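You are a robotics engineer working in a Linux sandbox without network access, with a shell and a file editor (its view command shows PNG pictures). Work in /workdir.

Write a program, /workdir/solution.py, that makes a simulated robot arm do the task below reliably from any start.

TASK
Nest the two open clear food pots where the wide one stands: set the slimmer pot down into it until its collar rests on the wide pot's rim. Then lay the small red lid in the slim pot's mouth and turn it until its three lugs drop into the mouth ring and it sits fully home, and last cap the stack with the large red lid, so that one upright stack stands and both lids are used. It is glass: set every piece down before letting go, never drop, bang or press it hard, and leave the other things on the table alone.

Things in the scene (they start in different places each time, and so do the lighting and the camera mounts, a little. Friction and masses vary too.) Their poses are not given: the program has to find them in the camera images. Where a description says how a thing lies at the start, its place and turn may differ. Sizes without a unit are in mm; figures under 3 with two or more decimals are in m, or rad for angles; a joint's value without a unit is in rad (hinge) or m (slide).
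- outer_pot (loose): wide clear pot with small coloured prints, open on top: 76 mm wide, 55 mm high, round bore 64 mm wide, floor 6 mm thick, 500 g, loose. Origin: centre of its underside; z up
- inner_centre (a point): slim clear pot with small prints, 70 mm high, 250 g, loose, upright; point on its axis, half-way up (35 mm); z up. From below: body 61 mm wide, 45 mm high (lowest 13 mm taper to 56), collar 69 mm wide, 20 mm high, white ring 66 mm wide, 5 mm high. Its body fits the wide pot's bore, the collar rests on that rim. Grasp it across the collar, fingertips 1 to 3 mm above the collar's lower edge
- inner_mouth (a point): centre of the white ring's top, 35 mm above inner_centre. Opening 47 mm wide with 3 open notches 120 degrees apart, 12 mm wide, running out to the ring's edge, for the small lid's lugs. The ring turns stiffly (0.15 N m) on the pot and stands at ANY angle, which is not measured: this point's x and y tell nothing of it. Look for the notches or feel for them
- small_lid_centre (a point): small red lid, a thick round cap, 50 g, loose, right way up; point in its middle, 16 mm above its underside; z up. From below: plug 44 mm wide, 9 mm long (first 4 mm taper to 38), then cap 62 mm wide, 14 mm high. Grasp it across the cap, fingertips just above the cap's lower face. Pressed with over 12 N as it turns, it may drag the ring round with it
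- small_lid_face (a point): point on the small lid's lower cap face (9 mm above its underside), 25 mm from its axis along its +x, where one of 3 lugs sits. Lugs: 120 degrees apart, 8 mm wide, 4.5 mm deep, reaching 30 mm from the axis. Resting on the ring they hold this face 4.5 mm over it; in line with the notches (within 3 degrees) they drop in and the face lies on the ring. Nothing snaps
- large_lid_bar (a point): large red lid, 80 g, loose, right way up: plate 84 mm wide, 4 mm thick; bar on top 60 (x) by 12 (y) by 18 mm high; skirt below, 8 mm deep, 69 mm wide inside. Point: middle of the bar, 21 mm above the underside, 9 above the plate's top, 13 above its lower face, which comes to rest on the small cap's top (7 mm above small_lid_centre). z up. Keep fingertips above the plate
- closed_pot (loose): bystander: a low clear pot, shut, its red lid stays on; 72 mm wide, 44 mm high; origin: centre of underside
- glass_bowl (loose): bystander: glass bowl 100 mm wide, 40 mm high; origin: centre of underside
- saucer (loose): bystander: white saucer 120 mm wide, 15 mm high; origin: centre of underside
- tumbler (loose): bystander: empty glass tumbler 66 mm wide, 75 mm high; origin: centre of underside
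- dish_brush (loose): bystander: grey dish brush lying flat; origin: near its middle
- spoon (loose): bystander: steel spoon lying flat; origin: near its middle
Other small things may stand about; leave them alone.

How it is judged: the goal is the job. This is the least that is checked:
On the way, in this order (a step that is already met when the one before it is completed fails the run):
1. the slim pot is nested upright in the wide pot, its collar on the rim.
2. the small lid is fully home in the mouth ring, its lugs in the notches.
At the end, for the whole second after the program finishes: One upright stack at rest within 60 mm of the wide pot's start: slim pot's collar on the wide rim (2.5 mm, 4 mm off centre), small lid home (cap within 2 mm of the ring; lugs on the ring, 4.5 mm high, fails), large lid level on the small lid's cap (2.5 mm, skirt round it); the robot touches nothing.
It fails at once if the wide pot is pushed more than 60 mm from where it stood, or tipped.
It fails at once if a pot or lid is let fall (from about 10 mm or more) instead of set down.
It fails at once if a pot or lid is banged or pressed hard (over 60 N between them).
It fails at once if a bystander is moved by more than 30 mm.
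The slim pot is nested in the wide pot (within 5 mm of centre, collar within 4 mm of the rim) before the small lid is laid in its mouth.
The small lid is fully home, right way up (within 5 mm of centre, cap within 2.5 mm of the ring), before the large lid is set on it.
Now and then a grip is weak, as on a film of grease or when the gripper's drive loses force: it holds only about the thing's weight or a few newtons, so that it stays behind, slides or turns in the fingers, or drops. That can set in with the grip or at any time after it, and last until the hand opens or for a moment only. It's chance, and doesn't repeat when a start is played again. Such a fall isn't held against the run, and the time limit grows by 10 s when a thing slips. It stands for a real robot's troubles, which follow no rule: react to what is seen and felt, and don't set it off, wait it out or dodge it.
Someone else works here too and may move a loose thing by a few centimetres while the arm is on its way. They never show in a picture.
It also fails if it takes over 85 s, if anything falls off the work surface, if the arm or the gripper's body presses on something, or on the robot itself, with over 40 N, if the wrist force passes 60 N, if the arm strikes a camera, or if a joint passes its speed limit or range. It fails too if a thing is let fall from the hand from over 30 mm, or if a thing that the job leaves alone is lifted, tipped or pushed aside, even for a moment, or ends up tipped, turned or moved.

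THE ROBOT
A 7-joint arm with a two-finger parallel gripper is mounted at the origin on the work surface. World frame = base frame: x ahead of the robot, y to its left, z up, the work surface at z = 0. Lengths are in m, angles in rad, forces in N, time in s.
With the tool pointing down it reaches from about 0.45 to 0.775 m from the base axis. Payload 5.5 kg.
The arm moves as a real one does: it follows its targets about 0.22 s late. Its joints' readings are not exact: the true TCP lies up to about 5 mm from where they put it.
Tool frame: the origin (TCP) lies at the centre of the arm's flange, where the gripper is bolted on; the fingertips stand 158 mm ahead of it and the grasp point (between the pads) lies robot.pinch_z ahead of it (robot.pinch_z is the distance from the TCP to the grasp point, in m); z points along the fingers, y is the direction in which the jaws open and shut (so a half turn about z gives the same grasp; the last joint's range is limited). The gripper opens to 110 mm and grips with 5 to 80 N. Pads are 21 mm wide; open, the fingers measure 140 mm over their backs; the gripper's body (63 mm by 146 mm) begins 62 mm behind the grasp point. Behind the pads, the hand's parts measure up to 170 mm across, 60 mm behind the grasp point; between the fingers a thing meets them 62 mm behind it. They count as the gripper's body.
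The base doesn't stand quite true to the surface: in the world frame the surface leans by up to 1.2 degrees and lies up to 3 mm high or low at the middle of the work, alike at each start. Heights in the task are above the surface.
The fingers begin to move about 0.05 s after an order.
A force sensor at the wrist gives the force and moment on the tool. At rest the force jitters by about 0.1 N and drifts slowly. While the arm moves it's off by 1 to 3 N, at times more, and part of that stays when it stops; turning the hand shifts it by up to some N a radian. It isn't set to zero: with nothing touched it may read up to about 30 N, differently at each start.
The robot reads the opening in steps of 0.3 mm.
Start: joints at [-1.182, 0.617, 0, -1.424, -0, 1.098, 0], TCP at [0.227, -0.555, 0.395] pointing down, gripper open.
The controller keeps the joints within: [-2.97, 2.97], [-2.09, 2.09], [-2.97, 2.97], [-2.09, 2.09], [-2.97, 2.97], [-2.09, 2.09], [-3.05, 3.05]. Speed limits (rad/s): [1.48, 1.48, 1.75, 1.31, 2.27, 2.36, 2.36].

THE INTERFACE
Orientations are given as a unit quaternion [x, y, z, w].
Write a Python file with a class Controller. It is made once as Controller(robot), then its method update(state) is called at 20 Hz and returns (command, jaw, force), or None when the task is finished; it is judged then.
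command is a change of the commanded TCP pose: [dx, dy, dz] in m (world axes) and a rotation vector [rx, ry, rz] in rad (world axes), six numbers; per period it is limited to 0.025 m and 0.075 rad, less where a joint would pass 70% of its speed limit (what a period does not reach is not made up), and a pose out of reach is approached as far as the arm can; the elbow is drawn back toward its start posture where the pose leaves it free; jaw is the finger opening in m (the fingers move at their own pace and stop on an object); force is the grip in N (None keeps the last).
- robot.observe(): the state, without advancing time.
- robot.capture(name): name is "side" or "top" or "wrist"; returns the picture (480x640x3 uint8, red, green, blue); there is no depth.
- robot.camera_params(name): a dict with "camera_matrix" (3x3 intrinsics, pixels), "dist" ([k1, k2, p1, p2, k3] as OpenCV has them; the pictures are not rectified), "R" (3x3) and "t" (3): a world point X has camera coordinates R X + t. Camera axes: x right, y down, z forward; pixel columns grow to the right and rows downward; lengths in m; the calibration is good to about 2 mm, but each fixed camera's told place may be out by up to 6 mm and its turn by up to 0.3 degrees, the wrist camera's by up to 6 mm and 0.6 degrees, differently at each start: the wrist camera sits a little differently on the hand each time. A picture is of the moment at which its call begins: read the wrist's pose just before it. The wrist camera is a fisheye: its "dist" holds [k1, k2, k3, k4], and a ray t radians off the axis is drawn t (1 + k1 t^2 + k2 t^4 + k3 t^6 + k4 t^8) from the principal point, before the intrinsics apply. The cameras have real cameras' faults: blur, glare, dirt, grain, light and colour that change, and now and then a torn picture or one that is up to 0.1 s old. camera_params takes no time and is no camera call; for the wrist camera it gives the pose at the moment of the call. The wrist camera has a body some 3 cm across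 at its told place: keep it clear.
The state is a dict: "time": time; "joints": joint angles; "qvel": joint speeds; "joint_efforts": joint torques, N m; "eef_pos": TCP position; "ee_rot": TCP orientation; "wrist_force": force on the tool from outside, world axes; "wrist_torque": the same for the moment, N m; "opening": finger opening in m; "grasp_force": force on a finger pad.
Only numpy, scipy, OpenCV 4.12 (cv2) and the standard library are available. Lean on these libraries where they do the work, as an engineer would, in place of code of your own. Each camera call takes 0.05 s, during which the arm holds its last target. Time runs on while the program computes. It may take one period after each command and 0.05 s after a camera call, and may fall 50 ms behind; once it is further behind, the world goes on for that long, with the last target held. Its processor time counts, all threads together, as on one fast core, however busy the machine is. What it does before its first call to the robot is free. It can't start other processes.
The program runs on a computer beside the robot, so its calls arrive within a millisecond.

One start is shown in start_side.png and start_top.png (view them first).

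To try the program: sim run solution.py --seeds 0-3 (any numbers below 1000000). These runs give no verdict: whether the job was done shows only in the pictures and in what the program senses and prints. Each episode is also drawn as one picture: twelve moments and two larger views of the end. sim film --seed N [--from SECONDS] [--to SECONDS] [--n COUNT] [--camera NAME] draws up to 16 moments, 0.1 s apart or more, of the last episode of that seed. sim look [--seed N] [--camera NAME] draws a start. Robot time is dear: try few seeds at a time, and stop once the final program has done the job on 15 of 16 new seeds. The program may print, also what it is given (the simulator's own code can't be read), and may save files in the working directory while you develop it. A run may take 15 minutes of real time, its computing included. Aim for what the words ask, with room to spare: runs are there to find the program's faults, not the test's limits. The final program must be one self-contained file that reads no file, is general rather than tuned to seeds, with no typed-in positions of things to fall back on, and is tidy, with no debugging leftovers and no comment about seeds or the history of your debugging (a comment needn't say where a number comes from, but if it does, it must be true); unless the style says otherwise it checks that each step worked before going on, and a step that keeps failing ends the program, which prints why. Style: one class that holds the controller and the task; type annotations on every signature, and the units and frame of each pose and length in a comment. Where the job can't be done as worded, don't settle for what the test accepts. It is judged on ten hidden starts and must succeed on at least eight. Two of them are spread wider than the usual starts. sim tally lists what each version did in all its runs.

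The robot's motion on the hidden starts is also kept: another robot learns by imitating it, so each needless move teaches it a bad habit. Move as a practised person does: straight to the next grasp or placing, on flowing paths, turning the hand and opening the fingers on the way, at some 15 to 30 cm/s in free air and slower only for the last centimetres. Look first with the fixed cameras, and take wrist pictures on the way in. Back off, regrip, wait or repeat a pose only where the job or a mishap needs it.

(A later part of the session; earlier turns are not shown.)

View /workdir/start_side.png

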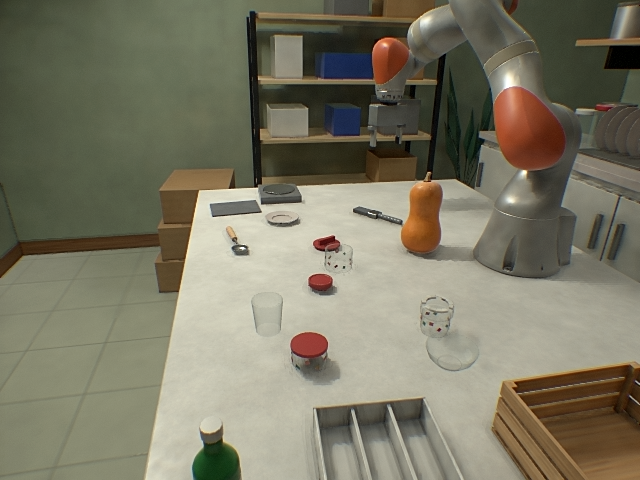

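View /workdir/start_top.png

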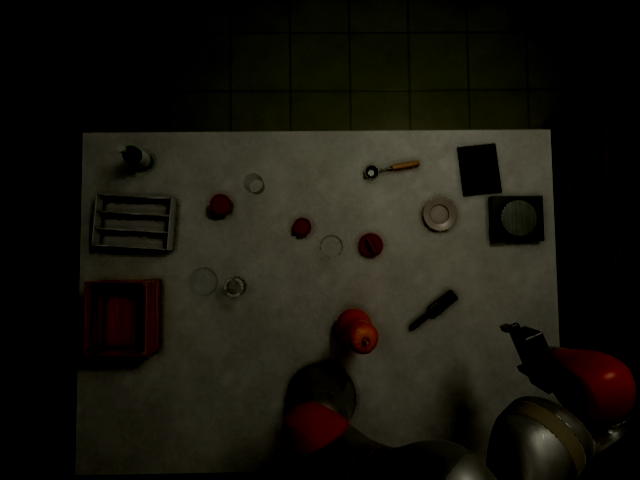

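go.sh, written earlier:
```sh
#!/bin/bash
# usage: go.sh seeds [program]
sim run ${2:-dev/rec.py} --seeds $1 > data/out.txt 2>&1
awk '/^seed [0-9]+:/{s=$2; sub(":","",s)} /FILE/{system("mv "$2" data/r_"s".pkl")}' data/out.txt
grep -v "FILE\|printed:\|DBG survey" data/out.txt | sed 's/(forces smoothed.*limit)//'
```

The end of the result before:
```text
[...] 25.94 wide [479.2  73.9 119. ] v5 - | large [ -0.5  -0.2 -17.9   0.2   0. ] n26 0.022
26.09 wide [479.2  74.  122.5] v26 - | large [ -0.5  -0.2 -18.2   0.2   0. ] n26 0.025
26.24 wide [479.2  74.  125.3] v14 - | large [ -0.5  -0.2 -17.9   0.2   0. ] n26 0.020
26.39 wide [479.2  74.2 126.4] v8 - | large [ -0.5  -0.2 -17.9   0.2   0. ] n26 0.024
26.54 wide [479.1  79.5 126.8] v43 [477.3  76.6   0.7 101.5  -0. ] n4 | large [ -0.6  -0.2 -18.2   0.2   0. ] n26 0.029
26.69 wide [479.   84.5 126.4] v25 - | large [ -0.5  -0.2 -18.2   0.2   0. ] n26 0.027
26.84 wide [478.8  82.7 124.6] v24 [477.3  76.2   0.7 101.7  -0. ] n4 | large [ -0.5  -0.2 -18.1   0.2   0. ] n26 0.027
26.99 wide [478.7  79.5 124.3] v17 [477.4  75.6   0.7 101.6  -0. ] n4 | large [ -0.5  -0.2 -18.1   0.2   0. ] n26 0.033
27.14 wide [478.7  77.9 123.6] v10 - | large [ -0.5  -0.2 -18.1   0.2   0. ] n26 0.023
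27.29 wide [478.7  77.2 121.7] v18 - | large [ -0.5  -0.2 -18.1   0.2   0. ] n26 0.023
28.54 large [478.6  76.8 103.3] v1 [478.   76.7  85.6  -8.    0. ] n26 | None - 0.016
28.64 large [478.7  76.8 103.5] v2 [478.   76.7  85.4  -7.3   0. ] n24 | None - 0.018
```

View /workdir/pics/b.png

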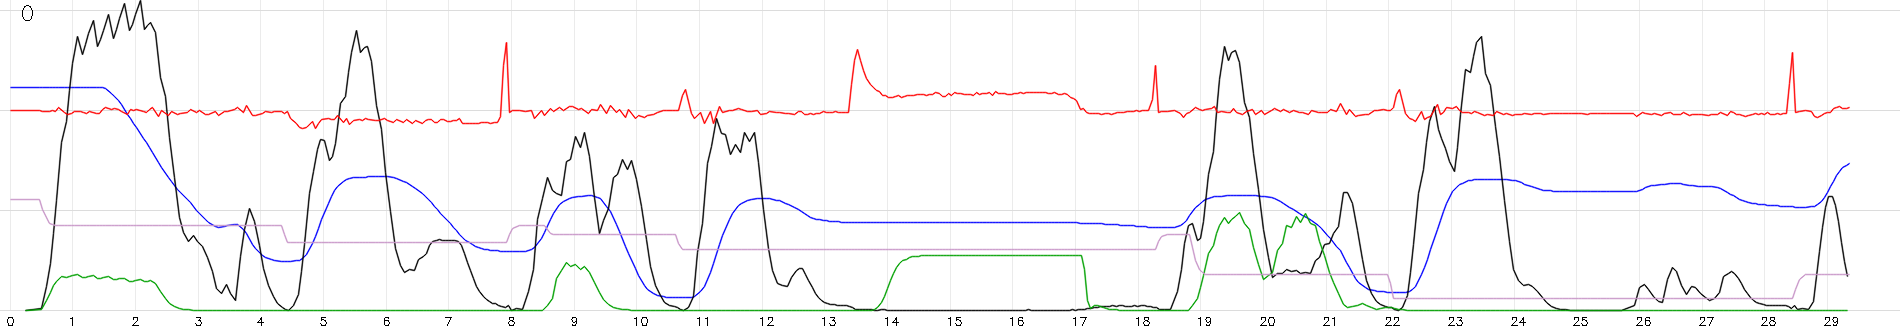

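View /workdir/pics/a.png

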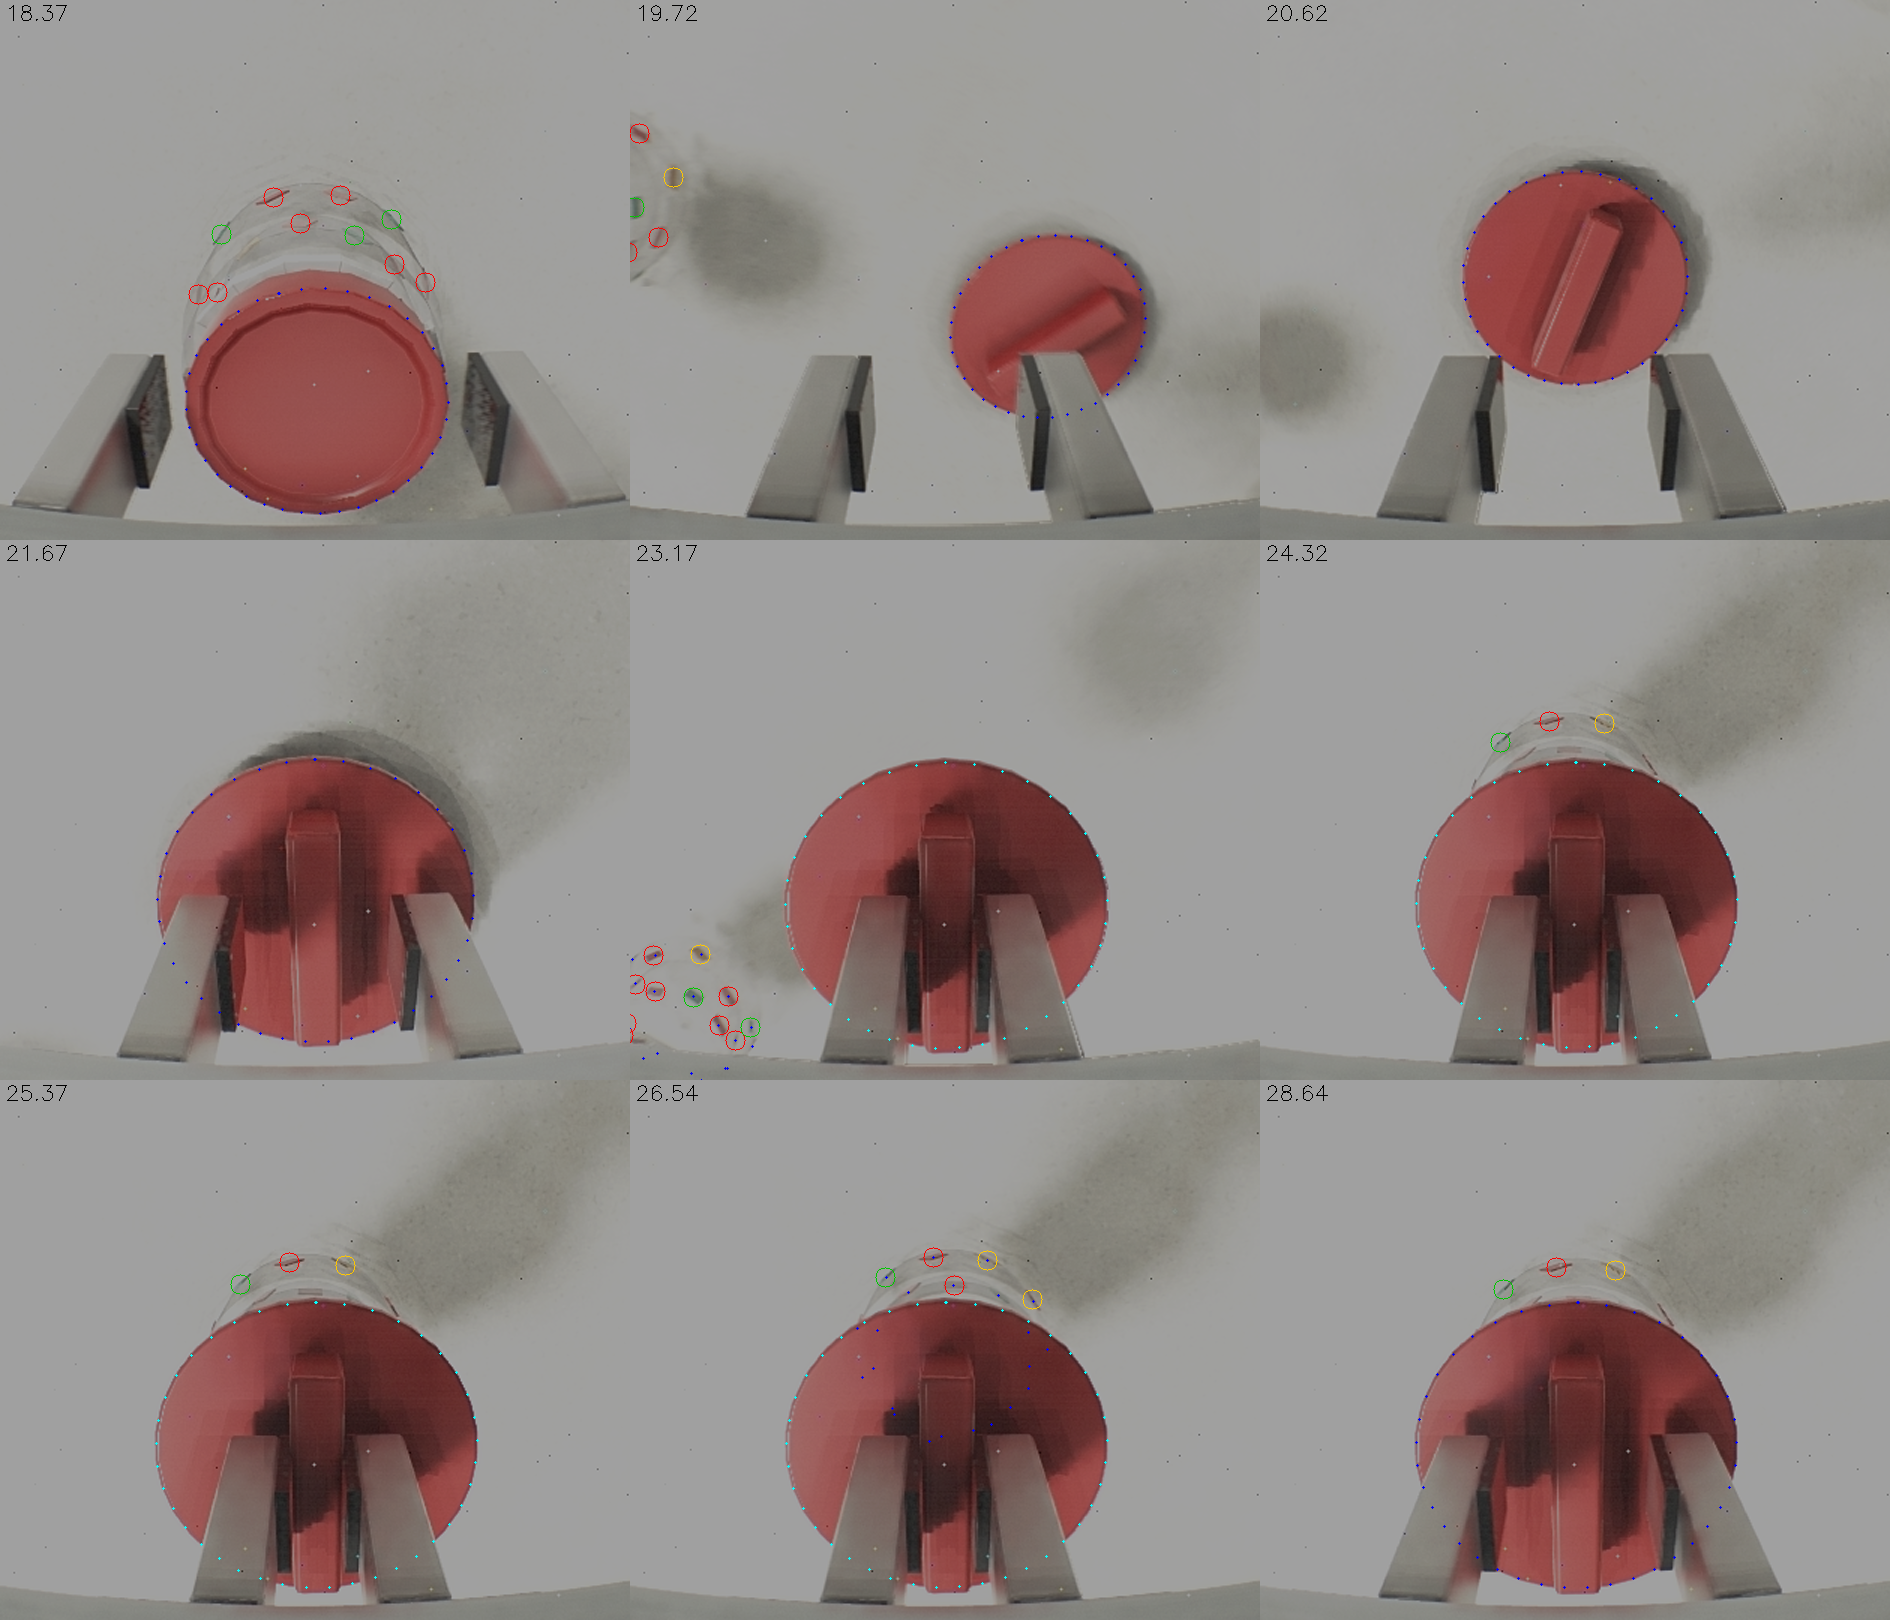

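```bash
cd /workdir; cat > /tmp/e3.py <<'E'
import sys; sys.path.insert(0,'/workdir/dev')
from ed import Ed
e=Ed()
e.r("PERIOD = 0.05  # s\n","PERIOD = 0.05  # s\nLEAD = 0.07  # s by which the targets run ahead, to make up for part of the arm's lag\n")
e.r('''        tool = Rotation.from_matrix(self.table_R @ self._turn(self.ref[3]) @ TOOL_TO_HAND)
        tcp = self.table_origin + self.table_R @ (self.ref[:3] + [0.0, 0.0, TIP])''','''        target = self.ref + LEAD * self.ref_rate
        tool = Rotation.from_matrix(self.table_R @ self._turn(target[3]) @ TOOL_TO_HAND)
        tcp = self.table_origin + self.table_R @ (target[:3] + [0.0, 0.0, TIP])''')
e.r("np.sqrt(1.3 * brake * abs(distance)), 0.6 * abs(distance) / self.dt)","np.sqrt(1.1 * brake * abs(distance)), 8.0 * abs(distance))")
e.r("SPEED, ACCELERATION = 0.28, 0.7","SPEED, ACCELERATION = 0.26, 0.7")
e.r('''        level is the height at which its underside is expected (m, table frame), give or take slack (m).
''','''        level is the height at which its underside is expected (m, table frame), give or take slack (m).
        doubt (m) is that of pos; sightings counts the wrist pictures that agree with it, the last at seen (s).
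''')
e.r("sightings=deque(maxlen=5))","doubt=0.01, sightings=0, seen=-np.inf)")
e.fn('_note_sighting','''
    def _note_sighting(self, piece: Piece, pose: Array, distance: float) -> None:
        """Filter a sighting (m, rad, table frame) from a distance (m) into a piece's place."""
        # A late picture shows the piece shifted along with the hand: take out what lateness can explain.
        drift = self.velocity + np.cross([0.0, 0.0, self.yaw_rate], pose[:3] - self.pos)  # m/s
        speed = np.linalg.norm(drift)
        surprise = pose[:3] - piece.pos
        if piece.sightings and surprise @ drift > 0.0015 * speed:
            surprise -= drift * min(surprise @ drift / speed**2, 0.1)
        doubt = 0.015 * distance**2 + 0.012 * speed  # m
        size, expected = np.linalg.norm(surprise[:2]), np.hypot(piece.doubt, doubt)
        if size > max(0.005, 3.0 * expected):  # it has been moved
            piece.pos, piece.doubt, piece.sightings = pose[:3], 2.0 * doubt, 1
        else:
            gain = (piece.doubt / expected) ** 2
            piece.pos = piece.pos + gain * surprise
            piece.doubt = np.hypot(piece.doubt * np.sqrt(1 - gain), 0.0003)
            piece.sightings += 1
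        piece.yaw, piece.seen = pose[3], self.time
''')
e.fn('_is_confirmed','''
    def _is_confirmed(self, name: str, age: float) -> bool:
        """Whether a piece's place is known closely, and was seen within the last age (s)."""
        piece = self.pieces[name]
        return piece.sightings >= 2 and piece.doubt < 0.0013 and self.time - piece.seen < age
''')
e.r("piece.sightings.clear()\n        self.held,","piece.doubt, piece.sightings = 0.01, 0\n        self.held,")
e.r("len(piece.sightings) < 2)","piece.sightings < 2)")
e.r("error * 1e3, len(piece.sightings))","error * 1e3, piece.sightings)")
e.r("piece.pos = np.r_[peak.place + shift, piece.level]","piece.pos, piece.doubt, piece.sightings = np.r_[peak.place + shift, piece.level], 0.01, 0")
e.r('''            away = np.linalg.norm(goal[:2] - self.pos[:2]) + 0.03 * abs(goal[3] - self.yaw)
''','''            away = np.linalg.norm(goal[:2] - self.ref[:2]) + 0.025 * abs(goal[3] - self.ref[3])
''')
e.r('''                aligned = away < 0.005
            else:
                aligned = away < (0.0015 if self.held else 0.003) and (not target or self._is_confirmed(target))
''','''                aligned = away < 0.005
            else:
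                # The stack may be hidden by the piece in the hand: an earlier sighting will do after a moment.
                age = np.inf if self.held and self.time > waiting_since + 0.5 else 0.6
                aligned = away < margin and (not target or self._is_confirmed(target, age))
''')
e.r("        aligned, waiting_since = False, self.time\n","        margin = 0.0015 if self.held else 0.004  # m off the aim at which the last descent may start\n        aligned, waiting_since = False, self.time\n")
e.r("np.clip((away - 0.002) / 0.06, 0, 1)","np.clip((away - margin) / 0.06, 0, 1)")
e.r("fit.merit > 5.2","fit.merit > 4.7")
e.r('''        threshold = max(0.022, 6.0 * float(np.median(np.abs(redness[:340:4, ::4]))))
''','''        threshold = max(0.022, 6.0 * float(np.quantile(np.abs(redness[:340:4, ::4]), 0.4)))
        lids = cv2.morphologyEx((redness > 0.12).astype(np.uint8), cv2.MORPH_OPEN, np.ones((19, 19), np.uint8))
        hidden = hidden | cv2.dilate(lids, cv2.getStructuringElement(cv2.MORPH_ELLIPSE, (11, 11)))
''')
e.fn('_bar_yaw','''
    def _bar_yaw(self, red: Array, camera: Camera, pos: Array, hidden: Array | None = None) -> float:
        """The direction (rad, table frame) of the longest straight edges on the large lid at pos (m, table frame)."""
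        across = np.arange(-32, 33) * 0.001
        pixels = self._project(camera, pos + np.stack([*np.meshgrid(across, across), np.full((65, 65), 0.024)], -1))
        patch = np.log(self._sample(red, pixels) + 10).astype(np.float32)
        if hidden is not None:
            patch[self._sample(cv2.dilate(hidden, np.ones((5, 5), np.uint8)), pixels) > 0] = np.nan
        angles, scores = np.arange(0.0, 180.0, 2.0), []
        for angle in angles:
            turned = cv2.warpAffine(patch, cv2.getRotationMatrix2D((32, 32), angle, 1.0), (65, 65))
            scores.append(np.sum(np.nansum(np.diff(turned[14:51, 8:57], axis=0), 1) ** 2))
        weights = np.clip(np.array(scores) - 0.8 * max(scores), 0, None)
        return float(np.angle(weights @ np.exp(2j * np.radians(angles))) / 2)
''')
e.r("camera, fit.pose[:3])","camera, fit.pose[:3], hidden)")
e.save()
E
python3 /tmp/e3.py;  dev/go.sh 1-4; python3 dev/plot.py 1 2 3 4
```

View /workdir/pics/b.png

```text
seed 1: ran (50.46 s, 0.26 s of it while the program computed)
  peaks : {'wrist_N': 20.84, 'joint_speed': 0.49}
    DBG touch slim -0.49488145448389753 [  0.495   0.042 -47.825] [0.461 0.042 0.933] -0.008880060253923282 [575.721  32.617   0.906]
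    DBG seated slim [-0.737  0.071 -1.287] 2
    DBG seated small [ 92.069 -53.781 -71.563] 2
    15.6 s, small lid: it slid in the fingers.
    DBG seated small [ 95.067 -54.107 -71.658] 2
    21.0 s, small lid: it slid in the fingers.
    DBG seated small [ 98.091 -54.363 -71.358] 2
    25.9 s, small lid: it slid in the fingers.
    DBG seated small [101.035 -54.692 -71.455] 2
    31.1 s, small lid: it slid in the fingers.
    DBG touch small -3.082797368457138 [ -2.921  -0.094 -16.462] [-2.706 -0.094 -3.738] -2.899646007162232e-05 [575.574  32.62    0.379]
    DBG seated small [-0.613  0.069  2.129] 2
    DBG touch large 3.568043250915448 [ -0.725  -0.052 -18.312] [-0.603 -0.052 -1.162] -1.800409813416222e-05 [575.416  32.635   0.096]
    DBG touch large 3.568043250915448 [ -0.725  -0.052 -18.312] [-0.603 -0.052 -1.162] -1.800409813416222e-05 [575.416  32.635   0.096]
    DBG touch large 3.568043250915448 [ -0.725  -0.052 -18.312] [-0.603 -0.052 -1.162] -1.800409813416222e-05 [575.416  32.635   0.096]
    DBG seated large [ -31.765 -211.736  -85.061] 2
    41.3 s, large lid: it catches on the rim.
    DBG touch large -2.7877833004609083 [ -0.411  -0.125 -17.955] [-0.372 -0.125 -0.837] -1.911513949549895e-05 [579.01   40.118  -0.595]
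    DBG seated large [ -0.454  -0.388 -10.461] 2
    46.8 s, large lid: it lies [ -0.5  -0.4 -10.5] mm from its seat.
    DBG touch large -10.212374960074586 [ -0.      0.    -22.088] [0. 0. 0.] 0.0 [579.01   40.118  -0.595]
    DBG seated large [ -0.24    0.083 -10.65 ] 2
    47.5 s, large lid: it lies [ -0.2   0.1 -10.7] mm from its seat.
    DBG touch large -10.650063911580771 [ -0.278   0.    -22.685] [0. 0. 0.] 0.0 [579.01   40.118  -0.595]
    DBG seated large [ -0.229   0.341 -10.724] 2
    48.0 s, large lid: it lies [ -0.2   0.3 -10.7] mm from its seat.
    DBG touch large -10.723940514820368 [ -0.503   0.    -22.762] [0. 0. 0.] 0.0 [579.01   40.118  -0.595]
    DBG seated large [ -0.203   0.358 -10.733] 2
    48.5 s, large lid: it lies [ -0.2   0.4 -10.7] mm from its seat.
    Stopping: the large lid is not in place after 5 attempts.
seed 2: ran (23.97 s, 0.32 s of it while the program computed)
  peaks : {'wrist_N': 11.53, 'joint_speed': 0.44}; upsets: ['inner_pot was moved 19 mm at 2.1 s']
    DBG touch slim 0.24747291802119237 [  0.634  -0.053 -49.519] [ 0.707 -0.053 -0.533] -0.019370327322833846 [495.125  48.709  -0.015]
    DBG seated slim [-0.463  0.791  0.115] 2
    DBG touch small -0.6741397032292845 [  0.115  -0.084 -13.667] [ 0.161 -0.084 -0.631] 3.320376860531569e-05 [495.134  48.584   0.227]
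    DBG drop at 15.7667 1.1677483236347497 1.382720074967212 [4.42  3.774 3.242 2.009]
    DBG turned -0.8279064021746441
    DBG seated small [0.399 1.377 0.821] 2
    DBG touch large 1.4043508110343772 [  0.313  -0.064 -15.526] [ 0.251 -0.064  1.386] 1.2746063369642407e-05 [495.744  48.385   0.156]
    DBG seated large [ 0.063  1.748 -0.034] 2
    The stack is complete after 22.6 s.
seed 3: ran (25.06 s, 0.21 s of it while the program computed)
  peaks : {'wrist_N': 20.37, 'joint_speed': 0.52}; upsets: ['inner_pot was moved 25 mm at 2.7 s']
    DBG touch slim 1.9486369294850898 [  0.924   0.229 -47.676] [0.854 0.229 0.914] -0.0186290354684544 [486.129 -93.088  -0.154]
    DBG seated slim [-0.19   0.318  2.609] 2
    7.9 s, slim pot: it lies [-0.2  0.3  2.6] mm from its seat.
    DBG touch slim 2.3954206289865736 [  0.017   0.    -48.252] [0. 0. 0.] 0.0 [486.129 -93.088  -0.154]
    DBG seated slim [-0.248  0.423  1.921] 2
    DBG touch small -0.5715221050626301 [ -0.261   0.205 -13.94 ] [-0.221  0.205 -1.054] 2.4440030670359285e-05 [486.011 -93.255   0.56 ]
    DBG drop at 14.9083 0.07943475268748601 1.0411602413688468 [3.218 3.014 2.743 2.358]
    DBG turned -0.45047112010979107
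    DBG seated small [-0.254  0.423 -0.522] 2
    DBG touch large -0.42414594379443227 [ -0.413   0.138 -17.585] [-0.301  0.138 -0.368] 2.880468109896395e-05 [485.821 -93.554   0.98 ]
    DBG seated large [-0.273  0.867 -1.044] 2
    The stack is complete after 23.8 s.
seed 4: ran (27.27 s, 0.27 s of it while the program computed)
  peaks : {'wrist_N': 10.77, 'joint_speed': 0.55}
    DBG touch slim 0.9210545813501947 [  0.412  -0.14  -52.595] [ 0.227 -0.14  -4.159] -0.0011035832695088198 [497.592 -37.968  -1.079]
    DBG seated slim [ 0.133 -0.069  1.478] 2
    DBG touch small -7.2138217374383276 [ -0.902   0.218 -14.974] [-0.775  0.218 -2.079] 1.1547023156579613e-05 [497.636 -37.809  -0.388]
    DBG seated small [ 0.844 -0.314  4.273] 2
    15.1 s, small lid: it lies [ 0.8 -0.3  4.3] mm from its seat.
    DBG touch small -0.3143175070176307 [ -0.014  -0.    -12.382] [0. 0. 0.] 0.0 [497.636 -37.809  -0.388]
    DBG drop at 17.6167 0.6727246810589895 0.12138784163891403 [3.525 2.92  2.472 1.757]
    DBG turned 2.828524210476677
    DBG seated small [-1.263 -1.439  0.798] 2
    DBG touch large 0.7170257455129392 [ -1.728   0.    -19.332] [-1.157  0.    -2.038] 5.425278355965283e-06 [497.388 -37.337  -0.371]
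    DBG seated large [-1.553 -1.606  0.151] 2
    The stack is complete after 26.0 s.
seed 1 drawn, picture: /workdir/pics/film_33_1.png
seed 2 drawn, picture: /workdir/pics/film_33_2.png
seed 3 drawn, picture: /workdir/pics/film_33_3.png
seed 4 drawn, picture: /workdir/pics/film_33_4.png
4 run
```

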